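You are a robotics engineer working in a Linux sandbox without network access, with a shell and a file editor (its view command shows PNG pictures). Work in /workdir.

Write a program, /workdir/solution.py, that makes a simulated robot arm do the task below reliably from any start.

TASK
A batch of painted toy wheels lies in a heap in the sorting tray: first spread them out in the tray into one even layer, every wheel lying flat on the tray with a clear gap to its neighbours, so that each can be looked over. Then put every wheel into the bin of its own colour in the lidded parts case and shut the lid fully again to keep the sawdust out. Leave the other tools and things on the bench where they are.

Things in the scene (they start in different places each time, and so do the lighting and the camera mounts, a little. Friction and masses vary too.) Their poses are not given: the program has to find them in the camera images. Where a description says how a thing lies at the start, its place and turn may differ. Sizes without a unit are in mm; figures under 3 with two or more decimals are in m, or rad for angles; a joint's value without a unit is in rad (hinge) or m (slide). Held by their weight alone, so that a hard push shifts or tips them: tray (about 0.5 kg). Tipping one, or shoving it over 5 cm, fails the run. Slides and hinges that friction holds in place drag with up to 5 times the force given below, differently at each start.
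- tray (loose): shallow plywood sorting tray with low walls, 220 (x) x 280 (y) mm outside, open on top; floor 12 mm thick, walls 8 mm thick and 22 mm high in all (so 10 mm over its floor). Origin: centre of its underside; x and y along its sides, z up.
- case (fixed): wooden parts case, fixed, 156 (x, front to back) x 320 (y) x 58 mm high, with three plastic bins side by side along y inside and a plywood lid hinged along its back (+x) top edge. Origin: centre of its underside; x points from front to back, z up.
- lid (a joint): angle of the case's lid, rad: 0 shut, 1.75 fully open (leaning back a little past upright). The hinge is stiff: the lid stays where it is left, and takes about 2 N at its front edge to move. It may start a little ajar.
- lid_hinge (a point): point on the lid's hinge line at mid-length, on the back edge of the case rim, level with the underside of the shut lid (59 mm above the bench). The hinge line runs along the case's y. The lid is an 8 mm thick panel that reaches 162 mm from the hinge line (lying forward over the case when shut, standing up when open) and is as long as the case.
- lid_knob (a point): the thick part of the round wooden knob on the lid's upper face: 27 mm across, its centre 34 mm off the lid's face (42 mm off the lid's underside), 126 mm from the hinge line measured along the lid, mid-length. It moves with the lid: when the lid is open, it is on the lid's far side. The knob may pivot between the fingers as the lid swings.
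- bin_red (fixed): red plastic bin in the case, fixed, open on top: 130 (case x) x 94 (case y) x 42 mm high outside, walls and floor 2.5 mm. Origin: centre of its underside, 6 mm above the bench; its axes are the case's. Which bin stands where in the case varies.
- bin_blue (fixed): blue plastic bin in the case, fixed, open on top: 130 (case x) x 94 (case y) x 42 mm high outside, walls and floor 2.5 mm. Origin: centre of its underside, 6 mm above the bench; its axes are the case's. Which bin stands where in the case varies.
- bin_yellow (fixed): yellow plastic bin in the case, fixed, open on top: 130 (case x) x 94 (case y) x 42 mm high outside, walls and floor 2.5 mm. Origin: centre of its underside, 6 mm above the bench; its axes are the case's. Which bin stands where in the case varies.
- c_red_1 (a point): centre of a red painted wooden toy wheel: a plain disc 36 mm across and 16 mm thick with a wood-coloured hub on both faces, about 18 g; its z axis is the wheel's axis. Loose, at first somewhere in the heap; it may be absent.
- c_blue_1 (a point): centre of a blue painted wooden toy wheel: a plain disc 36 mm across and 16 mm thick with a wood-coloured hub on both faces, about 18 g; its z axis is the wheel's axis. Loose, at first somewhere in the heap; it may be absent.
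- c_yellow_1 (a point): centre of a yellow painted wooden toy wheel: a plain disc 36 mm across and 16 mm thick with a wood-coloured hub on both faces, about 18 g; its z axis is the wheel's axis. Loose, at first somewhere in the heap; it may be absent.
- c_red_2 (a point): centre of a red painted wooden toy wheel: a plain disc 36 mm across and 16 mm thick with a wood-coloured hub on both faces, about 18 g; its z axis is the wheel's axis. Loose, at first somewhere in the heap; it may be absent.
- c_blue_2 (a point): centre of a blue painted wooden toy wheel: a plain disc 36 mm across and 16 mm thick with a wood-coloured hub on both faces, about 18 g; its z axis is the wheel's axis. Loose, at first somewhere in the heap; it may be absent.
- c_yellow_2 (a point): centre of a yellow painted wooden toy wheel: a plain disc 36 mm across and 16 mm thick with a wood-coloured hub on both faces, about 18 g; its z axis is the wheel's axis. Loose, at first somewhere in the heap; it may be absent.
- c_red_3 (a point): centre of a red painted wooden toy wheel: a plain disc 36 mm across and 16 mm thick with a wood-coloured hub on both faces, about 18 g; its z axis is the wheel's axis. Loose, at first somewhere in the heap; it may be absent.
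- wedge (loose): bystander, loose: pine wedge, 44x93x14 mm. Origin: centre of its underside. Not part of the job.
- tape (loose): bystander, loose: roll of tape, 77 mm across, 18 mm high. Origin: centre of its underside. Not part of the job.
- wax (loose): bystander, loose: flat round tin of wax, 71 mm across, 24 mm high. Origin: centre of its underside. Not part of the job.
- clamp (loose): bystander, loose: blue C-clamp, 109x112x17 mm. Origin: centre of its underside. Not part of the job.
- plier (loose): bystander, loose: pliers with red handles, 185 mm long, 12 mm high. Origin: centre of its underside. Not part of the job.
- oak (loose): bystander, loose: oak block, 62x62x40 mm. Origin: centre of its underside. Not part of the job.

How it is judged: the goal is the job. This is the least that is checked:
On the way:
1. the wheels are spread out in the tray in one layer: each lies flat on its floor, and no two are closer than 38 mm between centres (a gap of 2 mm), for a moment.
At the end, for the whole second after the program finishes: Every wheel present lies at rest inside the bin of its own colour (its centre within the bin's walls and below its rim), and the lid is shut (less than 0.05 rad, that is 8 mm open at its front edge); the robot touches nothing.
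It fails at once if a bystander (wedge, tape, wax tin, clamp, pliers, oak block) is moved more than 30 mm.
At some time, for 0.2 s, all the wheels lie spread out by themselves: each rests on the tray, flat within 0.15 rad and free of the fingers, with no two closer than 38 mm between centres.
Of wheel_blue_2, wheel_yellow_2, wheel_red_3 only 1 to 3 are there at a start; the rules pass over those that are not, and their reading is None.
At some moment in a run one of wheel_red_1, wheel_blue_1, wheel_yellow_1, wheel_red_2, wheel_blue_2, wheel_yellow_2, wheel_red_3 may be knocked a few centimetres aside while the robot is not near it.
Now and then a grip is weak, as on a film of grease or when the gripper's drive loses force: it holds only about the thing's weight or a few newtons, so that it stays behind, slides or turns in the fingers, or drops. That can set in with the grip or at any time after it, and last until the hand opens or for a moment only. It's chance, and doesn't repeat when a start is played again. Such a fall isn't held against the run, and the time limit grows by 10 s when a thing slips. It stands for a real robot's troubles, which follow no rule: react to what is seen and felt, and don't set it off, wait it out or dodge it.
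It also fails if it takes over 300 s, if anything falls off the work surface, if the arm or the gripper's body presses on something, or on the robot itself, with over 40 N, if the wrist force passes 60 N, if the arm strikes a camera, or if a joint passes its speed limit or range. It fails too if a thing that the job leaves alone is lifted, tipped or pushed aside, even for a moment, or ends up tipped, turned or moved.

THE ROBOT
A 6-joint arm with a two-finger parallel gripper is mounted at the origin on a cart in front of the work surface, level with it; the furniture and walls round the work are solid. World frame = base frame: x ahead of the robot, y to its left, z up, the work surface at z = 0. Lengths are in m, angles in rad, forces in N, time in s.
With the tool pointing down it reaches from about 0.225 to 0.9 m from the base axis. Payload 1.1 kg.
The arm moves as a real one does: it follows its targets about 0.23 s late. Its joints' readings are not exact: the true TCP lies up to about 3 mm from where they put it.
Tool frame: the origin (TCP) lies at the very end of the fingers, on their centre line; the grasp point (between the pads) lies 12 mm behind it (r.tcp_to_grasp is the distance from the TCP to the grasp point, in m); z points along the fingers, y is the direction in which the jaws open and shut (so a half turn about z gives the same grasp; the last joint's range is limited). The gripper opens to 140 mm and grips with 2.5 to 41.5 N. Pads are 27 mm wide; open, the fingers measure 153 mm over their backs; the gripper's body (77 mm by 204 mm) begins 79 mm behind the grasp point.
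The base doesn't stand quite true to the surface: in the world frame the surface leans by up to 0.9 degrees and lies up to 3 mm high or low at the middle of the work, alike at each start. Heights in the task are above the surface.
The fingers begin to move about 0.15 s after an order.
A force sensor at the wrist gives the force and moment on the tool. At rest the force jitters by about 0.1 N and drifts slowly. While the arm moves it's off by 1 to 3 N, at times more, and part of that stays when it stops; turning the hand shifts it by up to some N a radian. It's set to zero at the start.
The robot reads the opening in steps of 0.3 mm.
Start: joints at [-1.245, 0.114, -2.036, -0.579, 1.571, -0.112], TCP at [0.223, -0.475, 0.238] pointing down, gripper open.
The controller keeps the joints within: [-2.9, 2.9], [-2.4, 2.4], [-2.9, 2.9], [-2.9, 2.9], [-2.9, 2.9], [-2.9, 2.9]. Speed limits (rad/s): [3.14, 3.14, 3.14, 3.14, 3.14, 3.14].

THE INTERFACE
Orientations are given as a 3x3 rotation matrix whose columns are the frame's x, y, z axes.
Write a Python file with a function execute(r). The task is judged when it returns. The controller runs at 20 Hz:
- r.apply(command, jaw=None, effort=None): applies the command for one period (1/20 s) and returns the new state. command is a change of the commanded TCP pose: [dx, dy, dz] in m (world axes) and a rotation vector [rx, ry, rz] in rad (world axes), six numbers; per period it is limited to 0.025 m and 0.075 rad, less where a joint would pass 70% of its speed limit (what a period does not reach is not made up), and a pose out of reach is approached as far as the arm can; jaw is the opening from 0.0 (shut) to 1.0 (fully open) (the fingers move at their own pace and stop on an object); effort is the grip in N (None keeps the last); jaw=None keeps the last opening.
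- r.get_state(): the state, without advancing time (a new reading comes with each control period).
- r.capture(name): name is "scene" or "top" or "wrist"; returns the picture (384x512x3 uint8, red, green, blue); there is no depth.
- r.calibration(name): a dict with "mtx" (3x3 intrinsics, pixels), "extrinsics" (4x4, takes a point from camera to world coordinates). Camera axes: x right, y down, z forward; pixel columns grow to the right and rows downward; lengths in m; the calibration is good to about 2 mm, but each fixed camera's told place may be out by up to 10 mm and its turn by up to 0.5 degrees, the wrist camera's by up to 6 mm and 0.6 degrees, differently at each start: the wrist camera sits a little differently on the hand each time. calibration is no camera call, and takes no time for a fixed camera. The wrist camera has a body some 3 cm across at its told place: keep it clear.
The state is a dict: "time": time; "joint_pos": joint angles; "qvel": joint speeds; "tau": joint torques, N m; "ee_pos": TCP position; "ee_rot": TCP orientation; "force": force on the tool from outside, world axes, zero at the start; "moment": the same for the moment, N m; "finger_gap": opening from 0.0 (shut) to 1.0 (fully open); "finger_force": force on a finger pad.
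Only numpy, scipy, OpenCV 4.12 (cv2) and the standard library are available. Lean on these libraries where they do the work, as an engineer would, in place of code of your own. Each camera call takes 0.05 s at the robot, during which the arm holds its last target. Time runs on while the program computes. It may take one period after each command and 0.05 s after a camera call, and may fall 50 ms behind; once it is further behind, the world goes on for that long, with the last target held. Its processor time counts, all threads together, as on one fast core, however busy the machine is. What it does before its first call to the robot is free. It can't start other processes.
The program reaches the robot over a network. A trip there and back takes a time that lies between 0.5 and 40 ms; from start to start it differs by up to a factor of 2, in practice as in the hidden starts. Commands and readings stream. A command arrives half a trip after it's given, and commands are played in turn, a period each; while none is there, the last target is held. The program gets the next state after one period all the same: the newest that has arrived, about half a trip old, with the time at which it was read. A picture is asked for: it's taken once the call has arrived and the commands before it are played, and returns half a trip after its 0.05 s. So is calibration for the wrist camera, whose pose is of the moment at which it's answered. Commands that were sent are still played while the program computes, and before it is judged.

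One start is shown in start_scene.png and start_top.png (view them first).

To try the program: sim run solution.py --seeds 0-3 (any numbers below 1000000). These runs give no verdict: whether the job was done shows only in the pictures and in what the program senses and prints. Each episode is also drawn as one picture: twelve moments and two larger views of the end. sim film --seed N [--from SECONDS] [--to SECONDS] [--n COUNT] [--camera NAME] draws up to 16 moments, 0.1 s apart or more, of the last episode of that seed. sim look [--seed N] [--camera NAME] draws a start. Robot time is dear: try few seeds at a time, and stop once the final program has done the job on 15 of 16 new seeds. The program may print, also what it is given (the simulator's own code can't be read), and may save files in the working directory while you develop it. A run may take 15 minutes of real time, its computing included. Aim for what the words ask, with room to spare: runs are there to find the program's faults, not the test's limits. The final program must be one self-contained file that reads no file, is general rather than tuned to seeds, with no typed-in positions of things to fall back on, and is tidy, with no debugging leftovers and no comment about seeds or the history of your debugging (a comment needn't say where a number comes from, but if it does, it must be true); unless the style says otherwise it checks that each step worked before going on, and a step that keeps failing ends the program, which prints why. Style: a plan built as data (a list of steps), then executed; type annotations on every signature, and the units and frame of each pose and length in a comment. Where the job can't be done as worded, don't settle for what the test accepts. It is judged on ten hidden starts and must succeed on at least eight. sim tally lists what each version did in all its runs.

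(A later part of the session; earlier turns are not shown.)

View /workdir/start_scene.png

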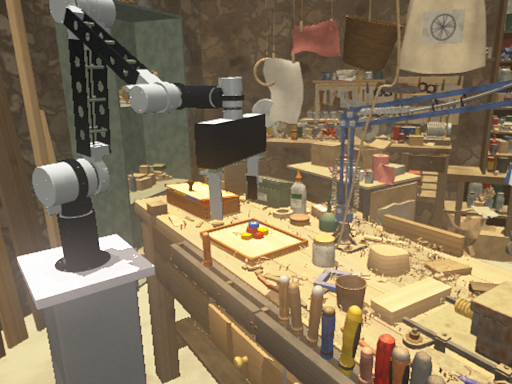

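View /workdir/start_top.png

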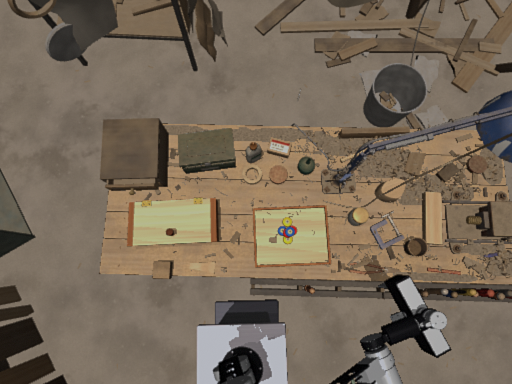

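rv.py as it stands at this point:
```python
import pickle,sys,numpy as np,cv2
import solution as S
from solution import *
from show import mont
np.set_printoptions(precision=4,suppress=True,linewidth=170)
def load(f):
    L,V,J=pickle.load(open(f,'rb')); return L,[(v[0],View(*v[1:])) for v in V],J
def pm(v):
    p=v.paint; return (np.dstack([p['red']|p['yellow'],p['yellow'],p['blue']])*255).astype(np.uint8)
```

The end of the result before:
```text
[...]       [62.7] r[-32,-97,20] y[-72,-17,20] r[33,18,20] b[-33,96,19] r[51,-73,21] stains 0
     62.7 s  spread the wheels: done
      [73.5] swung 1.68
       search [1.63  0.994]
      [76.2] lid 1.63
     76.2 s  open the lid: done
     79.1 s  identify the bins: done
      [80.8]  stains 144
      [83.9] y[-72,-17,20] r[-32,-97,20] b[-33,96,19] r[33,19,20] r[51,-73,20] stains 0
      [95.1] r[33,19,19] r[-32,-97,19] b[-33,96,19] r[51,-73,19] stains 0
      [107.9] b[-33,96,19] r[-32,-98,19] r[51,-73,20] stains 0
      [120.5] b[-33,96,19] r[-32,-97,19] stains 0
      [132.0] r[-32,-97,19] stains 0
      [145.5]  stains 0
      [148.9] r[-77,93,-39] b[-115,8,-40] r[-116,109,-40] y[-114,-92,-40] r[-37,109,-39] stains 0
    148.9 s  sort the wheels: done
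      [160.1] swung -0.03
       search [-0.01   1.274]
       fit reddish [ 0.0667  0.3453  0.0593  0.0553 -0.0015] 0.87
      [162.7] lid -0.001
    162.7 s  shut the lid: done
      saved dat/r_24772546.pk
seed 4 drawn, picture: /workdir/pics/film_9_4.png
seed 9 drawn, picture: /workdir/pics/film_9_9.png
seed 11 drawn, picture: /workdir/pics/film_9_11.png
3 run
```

```bash
cd /workdir; sim film --seed 4 --from 71 --to 74 --n 4 --camera top; cat > a.py <<'E'
from rv import *
o=[]
L,V,J=load('dat/r_24730329.pk')
for a,b in((68.5,73.5),(79.5,81.2)):
    print()
    for l in L[(L[:,0]>a)&(L[:,0]<b)][::3]: print(round(l[0],2),l[1:4]*1e3//.1/10,(l[7:10]-l[1:4])*1e3//.1/10,l[10:13].round(1),round(l[13]*1e3,1),round(l[14],1))
o+=[v.rgb for t,v in V if 74<t<77]
L,V,J=load('dat/r_24784985.pk')
o+=[v.rgb for t,v in V if 99<t<102 or 85<t<87]
for a,b in((73,78.5),(160,166)):
    print()
    for l in L[(L[:,0]>a)&(L[:,0]<b)][::4]: print(round(l[0],2),l[1:4]*1e3//.1/10,(l[7:10]-l[1:4])*1e3//.1/10,l[10:13].round(1),round(l[13]*1e3,1),round(l[14],1))
mont(o,3,1.3)
E
python3 a.py
```

View /workdir/m.png

```text
picture: /workdir/pics/part_0_4.png

68.52 [501.4 312.7 109.6] [-0.2  0.  -0.2] [ 1.2 -0.3  0.4] 55.0 0.0
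68.67 [501.4 312.7 109.6] [-0.2  0.  -0.4] [ 1.2 -0.2  0.5] 36.4 0.0
68.82 [501.4 312.7 109.6] [-0.2  0.5 -0.4] [1.2 0.6 0.5] 25.4 28.0
68.97 [501.4 312.7 109.7] [-0.3  0.5 -0.5] [1.1 1.1 0.3] 25.4 28.0
69.12 [501.8 312.8 110.5] [-0.7  0.4 -1.3] [1.1 1.5 0.3] 25.4 28.0
69.27 [502.8 312.9 112.2] [-1.6  0.3 -3. ] [2.  2.5 0.5] 25.4 28.0
69.42 [504.2 313.1 114.8] [-3.2  0.1 -5.6] [ 4.   3.8 -4.5] 25.4 28.0
69.57 [506.4 313.4 118.1] [-4.8 -0.3 -7.6] [ 5.3  3.1 -7. ] 25.4 28.0
69.72 [509.3 313.8 122. ] [-6.2 -0.5 -9. ] [ 4.3  2.9 -6.9] 25.4 28.0
69.87 [512.6 314.1 126.4] [-6.9 -0.6 -9.3] [ 1.7  2.3 -6.5] 25.4 28.0
70.02 [516.4 314.6 131.4] [-7.6 -0.7 -9.5] [-0.6  1.4 -4.9] 25.4 28.0
70.17 [520.8 315.1 136.6] [-8.2 -0.9 -9.7] [-3.2  0.4 -3.3] 25.4 28.0
70.32 [525.8 315.6 141.9] [-8.8 -1.  -9.6] [-3.9 -1.1 -1.7] 25.4 28.0
70.47 [531.5 316.3 147.4] [-9.6 -1.2 -9.7] [-3.7 -0.6 -1.9] 25.4 28.0
70.62 [537.8 317.  152.7] [-10.3  -1.3  -9.5] [-3.5 -1.4 -1.6] 25.4 28.0
70.77 [544.8 317.7 157.8] [-10.9  -1.5  -8.9] [ 1.3  0.7 -7.3] 25.4 28.0
70.92 [552.4 318.6 162.4] [-12.1  -1.7  -8.7] [ 0.4 -0.6 -6.8] 25.4 28.0
71.07 [560.4 319.4 166.7] [-13.   -1.9  -8.1] [-0.7 -1.5 -5.7] 25.4 28.0
71.22 [568.8 320.3 170.5] [-13.6  -2.   -7.4] [-1.1 -2.3 -5. ] 25.4 28.0
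71.37 [577.4 321.3 173.8] [-14.1  -2.2  -6.6] [-1.5 -3.1 -4.3] 25.4 28.0
71.52 [586.3 322.2 176.4] [-14.5  -2.3  -5.8] [-1.3 -4.1 -5.5] 25.4 28.0
71.67 [595.2 323.2 178.4] [-14.8  -2.3  -4.8] [-0.8 -5.1 -5.3] 25.4 28.0
71.82 [604.2 324.1 179.7] [-14.9  -2.3  -3.9] [-1.9 -4.7 -4.8] 25.4 28.0
71.97 [612.9 324.9 180.4] [-14.9  -2.3  -2.9] [-2.  -4.8 -4.7] 25.4 28.0
72.12 [621.5 325.8 180.4] [-14.6  -2.2  -1.9] [-2.5 -4.8 -4.9] 25.4 28.0
72.27 [629.6 326.6 179.9] [-14.2  -2.1  -1. ] [-2.5 -4.3 -5. ] 25.4 28.0
72.42 [637.3 327.3 179. ] [-13.5  -2.1  -0.1] [-3.  -4.9 -4.8] 25.4 28.0
72.57 [644.4 328.  177.7] [-12.7  -1.9   0.6] [-2.5 -4.6 -4.4] 25.4 28.0
72.72 [650.8 328.7 176.1] [-11.7  -1.8   1.1] [-3.  -4.8 -3.9] 25.4 28.0
72.87 [656.6 329.2 174.5] [-10.5  -1.6   1.5] [-3.3 -4.3 -3.9] 25.4 28.0
73.02 [660.  329.5 173.4] [-10.4  -1.4   1.5] [-23.7 -12.8   8.7] 25.7 14.0
73.17 [660.  329.5 173.4] [-5.1 -0.6  0.6] [ 1.2 -1.  -1.7] 27.2 0.3
73.32 [660.  329.5 173.4] [1.7 1.7 3.7] [1.2 0.2 0. ] 51.1 0.0
73.47 [660.  329.5 173.4] [1.2 1.1 1.8] [ 1.2  0.1 -0. ] 54.7 0.0

79.53 [643.6 328.3 178.4] [-0.3  0.   0.8] [ 1.3 -0.4 -0.1] 55.0 0.0
79.68 [643.6 328.3 178.4] [-0.3  0.  -0.5] [ 1.3 -0.2 -0.1] 55.0 0.0
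79.82 [643.6 328.3 178.4] [-0.2  0.  -0.7] [ 1.4 -0.5  0.2] 46.2 0.0
79.97 [643.6 328.3 178.4] [ 0.  -0.9 -0.9] [-1.8 -4.8  4.4] 25.4 28.0
80.12 [643.6 328.2 178.5] [ 0.  -0.9 -0.9] [-1.4 -5.   3.9] 25.4 28.0
80.28 [644.5 328.1 178.4] [-0.8 -0.8 -0.9] [-1.5 -5.   4.2] 25.4 28.0
80.42 [646.7 328.2 178.1] [-3.1 -0.9 -0.5] [-1.8 -5.4  4.4] 25.4 28.0
80.58 [650.  328.3 177.6] [-5.9 -0.9 -0.2] [-9.3 -8.2  9.2] 25.4 28.0
80.72 [654.  328.2 177.5] [-9.2 -0.8 -0.4] [-22.5 -12.9  17.7] 25.4 28.0
80.88 [654.  328.2 177.5] [-7.1 -0.5 -1.3] [-22.4 -11.5  15.3] 25.7 14.0
81.03 [654.  328.2 177.5] [-2.5  1.3 -1.5] [ 1.2 -0.5 -0.2] 44.3 0.0
81.18 [654.  328.2 177.5] [-1.1  0.9 -1.6] [ 1.2 -0.4 -0.2] 54.4 0.0

73.04 [518.3 165.6 110.1] [-0.2  0.3 -0.4] [-1.   1.2  0.6] 25.4 28.0
73.24 [518.8 165.6 111. ] [-0.6  0.3 -1.3] [-1.2  1.4  1. ] 25.4 28.0
73.44 [520.2 165.8 113.6] [-2.1  0.1 -3.8] [-0.7  1.8  1. ] 25.4 28.0
73.64 [522.7 166.1 117.5] [-4.7 -0.2 -7.6] [  6.5   3.5 -14.1] 25.4 28.0
73.84 [527.  166.5 122.4] [ -7.8  -0.6 -10.3] [  4.5   2.3 -13.7] 25.4 28.0
74.04 [531.9 167.1 128.4] [ -9.8  -0.8 -11.5] [-3.   0.6 -9.7] 25.4 28.0
74.24 [537.4 167.7 135.2] [-10.2  -1.  -11.2] [-8.5 -0.7 -6.3] 25.4 28.0
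74.44 [543.9 168.4 142.4] [-11.5  -1.2 -11.9] [-9.1 -1.5 -5.2] 25.4 28.0
74.64 [551.6 169.2 149.6] [-12.6  -1.5 -12. ] [-7.6 -1.5 -6.4] 25.4 28.0
74.84 [560.5 170.2 156.5] [-14.   -1.7 -11.6] [-6.  -1.  -8.7] 25.4 28.0
75.04 [570.7 171.3 162.7] [-14.3  -1.9  -9.8] [ -4.3  -1.6 -10.7] 25.4 28.0
75.24 [581.6 172.4 168.1] [-14.4  -2.   -8.2] [-6.  -2.1 -9.1] 25.4 28.0
75.44 [593.1 173.7 172.7] [-15.3  -2.2  -7.2] [-6.5 -2.2 -8. ] 25.4 28.0
75.64 [604.9 174.9 176.2] [-15.9  -2.4  -6. ] [-7.2 -2.6 -8.3] 25.4 28.0
75.84 [616.9 176.2 178.4] [-16.3  -2.5  -4.6] [-7.6 -3.  -8.3] 25.4 28.0
76.04 [628.7 177.4 179.5] [-16.2  -2.5  -3.1] [-8.4 -3.4 -7. ] 25.4 28.0
76.24 [640.  178.5 179.6] [-15.7  -2.5  -1.7] [-8.3 -2.9 -7.5] 25.4 28.0
76.44 [650.6 179.6 178.7] [-14.9  -2.5  -0.4] [-8.9 -3.6 -7. ] 25.4 28.0
76.64 [660.3 180.6 177. ] [-13.7  -2.3   0.7] [-9.3 -3.8 -6.3] 25.4 28.0
76.84 [668.8 181.5 174.9] [-12.3  -2.2   1.6] [-9.8 -3.5 -5.6] 25.4 28.0
77.04 [676.1 182.2 172.6] [-10.6  -2.    2.1] [-9.8 -3.6 -4.7] 25.4 28.0
77.24 [681.9 182.7 170.4] [-8.8 -1.8  2.2] [-10.3  -3.3  -4.2] 25.4 28.0
77.44 [686.2 183.2 168.6] [-6.9 -1.6  2. ] [-10.2  -3.6  -4. ] 25.4 28.0
77.64 [688.8 183.4 167.2] [-4.8 -1.3  1.6] [-10.2  -3.6  -3.6] 25.4 28.0
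77.84 [689.8 183.5 166.7] [-2.8 -1.1  0.9] [-15.7  -4.4   0.6] 25.4 28.0
78.04 [689.8 183.4 166.7] [-2.4 -0.9  0.7] [-21.8  -5.9   4.7] 25.4 28.0
78.24 [689.8 183.3 166.7] [-1.9 -0.7  0.5] [-20.5  -5.4   3.8] 25.7 14.0
78.44 [689.8 183.3 166.7] [4.  0.7 5.7] [-0.5  0.8  0.5] 44.3 0.0

160.05 [683.4 183.1 170.9] [ 0.1 -1.  -0.6] [-2.9 -2.3  2.1] 25.4 28.0
160.25 [682.1 182.9 171.5] [ 1.4 -0.9 -1.1] [-2.8 -3.4  2.8] 25.4 28.0
160.45 [679.2 182.5 172.6] [ 4.1 -0.5 -2.1] [ 4.4 -2.7 -0.9] 25.4 28.0
160.65 [674.7 182.  174.1] [ 6.5 -0.2 -2.8] [ 7.4 -1.7 -2.7] 25.4 28.0
160.85 [668.8 181.4 175.8] [ 8.5  0.  -3. ] [ 7.1  0.1 -2.6] 25.4 28.0
161.05 [661.5 180.7 177.6] [10.5  0.2 -2.8] [ 7.9  0.4 -2.5] 25.4 28.0
161.25 [653.  179.8 179. ] [12.3  0.4 -2.2] [ 7.9  0.  -2.6] 25.4 28.0
161.45 [643.5 178.8 179.9] [13.9  0.6 -1.2] [ 8.1 -0.1 -2. ] 25.4 28.0
161.65 [633.  177.7 180.1] [15.4  0.8  0.1] [ 7.8 -0.2 -1. ] 25.4 28.0
161.85 [621.9 176.5 179.4] [16.8  1.   1.7] [ 7.9 -0.4 -0.4] 25.4 28.0
162.05 [610.2 175.3 177.7] [17.9  1.1  3.6] [ 8.  -0.3  1.2] 25.4 28.0
162.25 [598.4 174.1 174.8] [18.8  1.3  5.7] [ 7.8 -0.4  2.8] 25.4 28.0
162.45 [586.6 172.8 170.8] [19.5  1.4  8.1] [ 7.4 -0.7  4.7] 25.4 28.0
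162.65 [575.1 171.6 165.6] [19.9  1.6 10.6] [ 5.7 -1.4  7.7] 25.4 28.0
162.85 [564.2 170.4 159.4] [20.1  1.7 13.1] [ 4.  -2.  12.1] 25.4 28.0
163.05 [553.7 169.3 152.5] [20.3  1.9 15.5] [-0.1 -2.4 17.6] 25.4 28.0
163.25 [543.4 168.1 145.2] [20.1  2.  16.9] [-4.8 -3.4 23.5] 25.4 28.0
163.45 [533.6 167.  137.7] [18.6  2.1 16.7] [-9.2 -4.3 24.1] 25.4 28.0
163.65 [524.9 166.  129.8] [15.5  1.9 14.7] [-5.2 -2.4 16.3] 25.4 28.0
163.85 [518.8 165.3 121.4] [12.9  1.8 14.3] [4.  0.2 5.7] 25.4 28.0
164.05 [514.  164.8 113.3] [10.6  1.7 13.8] [1.7 0.  6.5] 25.4 28.0
164.25 [510.2 164.4 105.8] [ 8.5  1.6 12.8] [-0.5  0.3  8.4] 25.4 28.0
164.45 [507.4 164.1  99.2] [ 6.6  1.5 11.2] [-2.1  0.3  8.8] 25.4 28.0
164.65 [505.3 163.8  93.7] [5.  1.4 9.5] [-2.7  0.4  8.8] 25.4 28.0
164.85 [503.9 163.7  89.6] [3.8 1.4 7.6] [-3.2 -0.2  8.5] 25.4 28.0
165.05 [503.1 163.6  87. ] [2.8 1.3 5.6] [-3.6  0.1  8.5] 25.4 28.0
165.25 [502.9 163.5  86.1] [1.9 1.3 3.4] [-3.2  0.1  8.5] 25.4 28.0
165.45 [502.7 163.5  86.1] [2.  1.3 2.7] [-7.3 -0.8 14.3] 25.4 28.0
165.65 [502.5 163.5  86. ] [2.2 1.3 2.5] [-6.1 -0.6 13.5] 25.7 14.0
165.85 [502.5 163.5  86. ] [0.1 0.9 0. ] [-0.5  0.6 -0.4] 44.3 0.0
```

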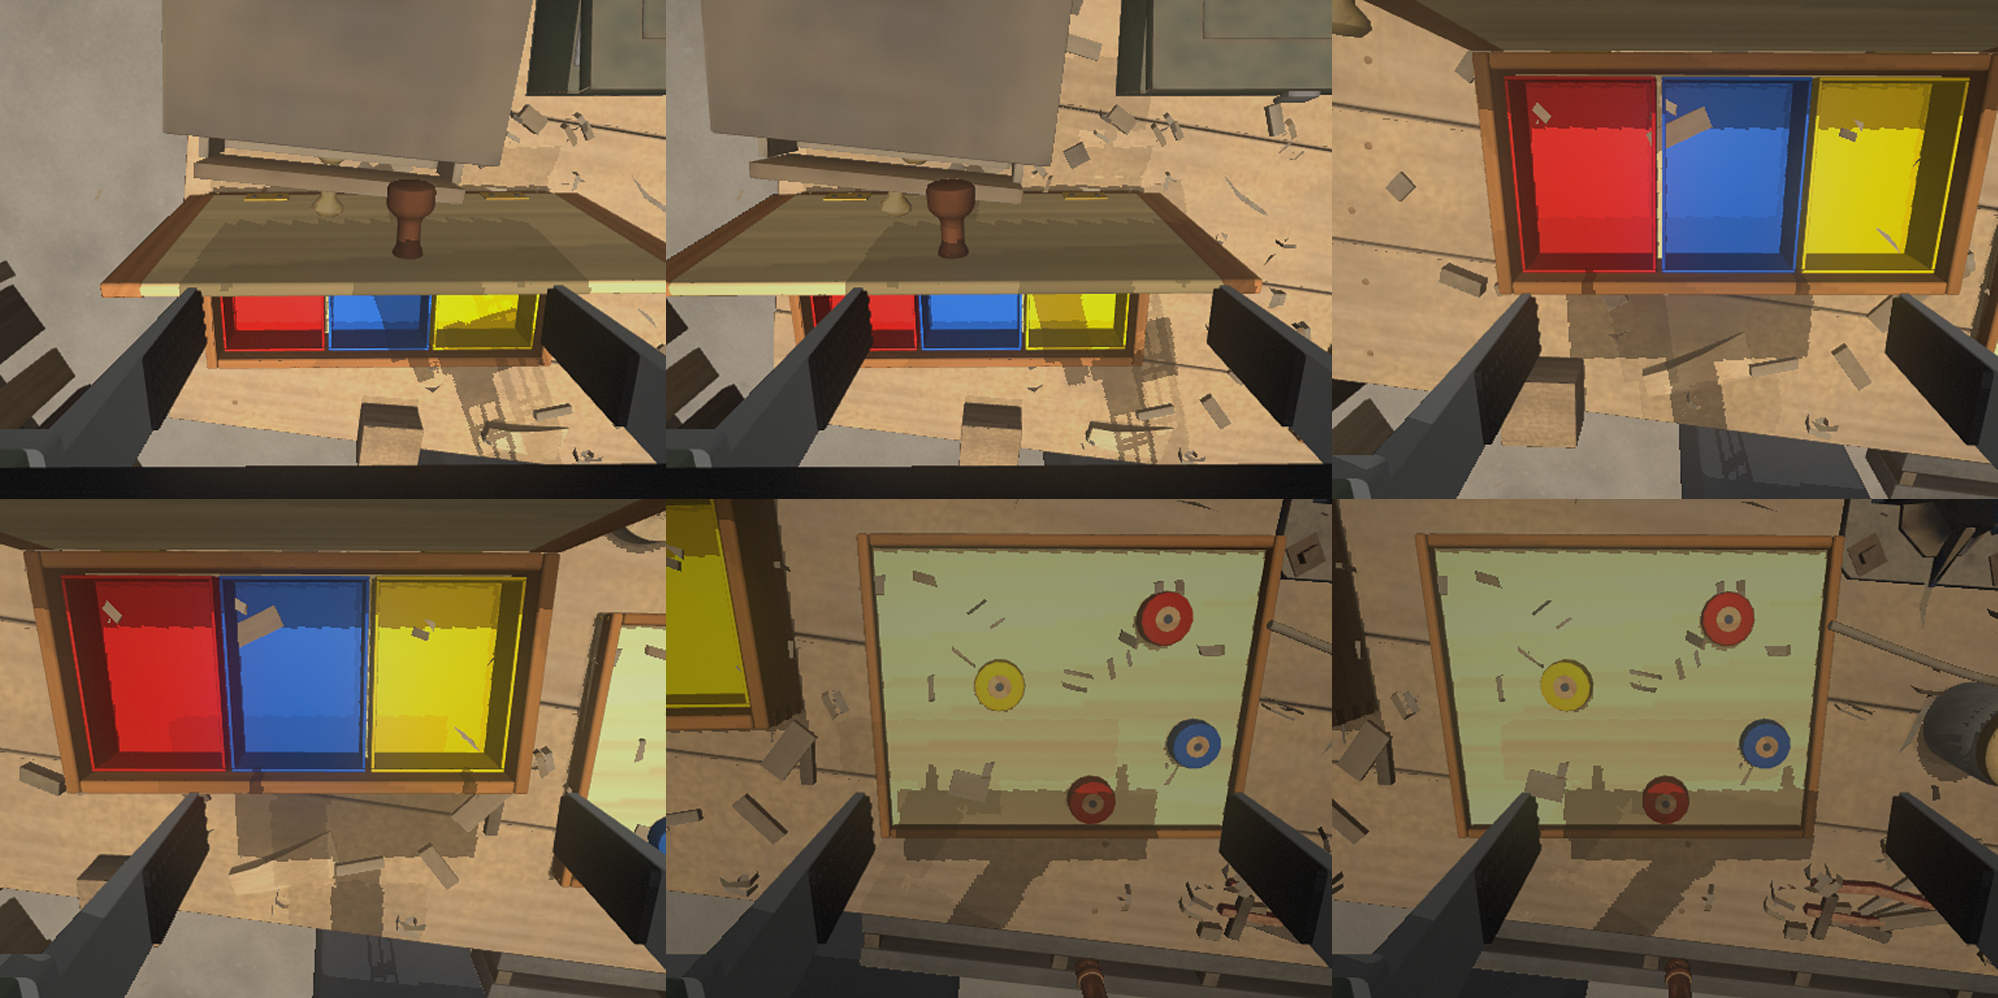

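```bash
cd /workdir; cat > a.py <<'E'
from rv import *
o=[]
L,V,J=load('dat/r_24784985.pk')
for t,v in V:
    if 99<t<102 or 135<t<138:
        c=v.project(to_world(J[5][1],[-.077,-.023,.028])).astype(int);s=np.s_[c[1]-30:c[1]+30,c[0]-30:c[0]+30]
        o+=[v.rgb[s],pm(v)[s],np.repeat((v.red_green[s]*200).clip(0,255).astype(np.uint8)[...,None],3,2)]
        print(v.red_green[c[1]+12,c[0]-6:c[0]+6],v.green_blue[c[1]+12,c[0]-6:c[0]+6],v.rgb[c[1]+12,c[0]],v.red_green[c[1]+5,c[0]],v.green_blue[c[1]+5,c[0]],[h.middle for h in find_hubs(v)])
mont(o,6,5)
E
python3 a.py
```

View /workdir/m.png

```text
[0.728  0.731  0.7427 0.7364 0.7495 0.7612 0.7461 0.7451 0.743  0.7654 0.7207 0.7438] [0.3099 0.3267 0.3035 0.3372 0.3434 0.3395 0.3356 0.3196 0.3595 0.3487 0.3347 0.3597] [86 40 28] 0.2508645 0.40885043 [array([385.5184,  91.903 ]), array([256.0849, 144.2857]), array([408.6183, 190.2075]), array([328.1296, 234.0121])]
[0.658  0.6701 0.6874 0.6814 0.6509 0.6514 0.6948 0.7064 0.6677 0.6764 0.7419 0.7611] [0.3467 0.3441 0.3495 0.3137 0.32   0.3649 0.3422 0.3148 0.328  0.2929 0.2762 0.3072] [75 36 25] 0.24717045 0.373729 [array([304.6558,  92.1006]), array([178.6231, 144.4   ]), array([334.0857, 190.2776])]
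[0.7533 0.7721 0.7558 0.7205 0.7296 0.7672 0.7561 0.7529 0.7402 0.7609 0.73   0.74  ] [0.3174 0.3584 0.3344 0.3538 0.3832 0.3472 0.3322 0.3891 0.3716 0.3381 0.3201 0.3395] [83 38 27] 0.25050735 0.40657234 [array([ 13.5417, 123.8939])]
[0.6774 0.6371 0.6661 0.6746 0.6544 0.6689 0.6582 0.697  0.6793 0.6893 0.7627 0.7556] [0.3305 0.3228 0.3167 0.3269 0.2907 0.3621 0.3812 0.3568 0.3529 0.3338 0.3049 0.3387] [74 38 25] 0.24484634 0.38737488 []
```

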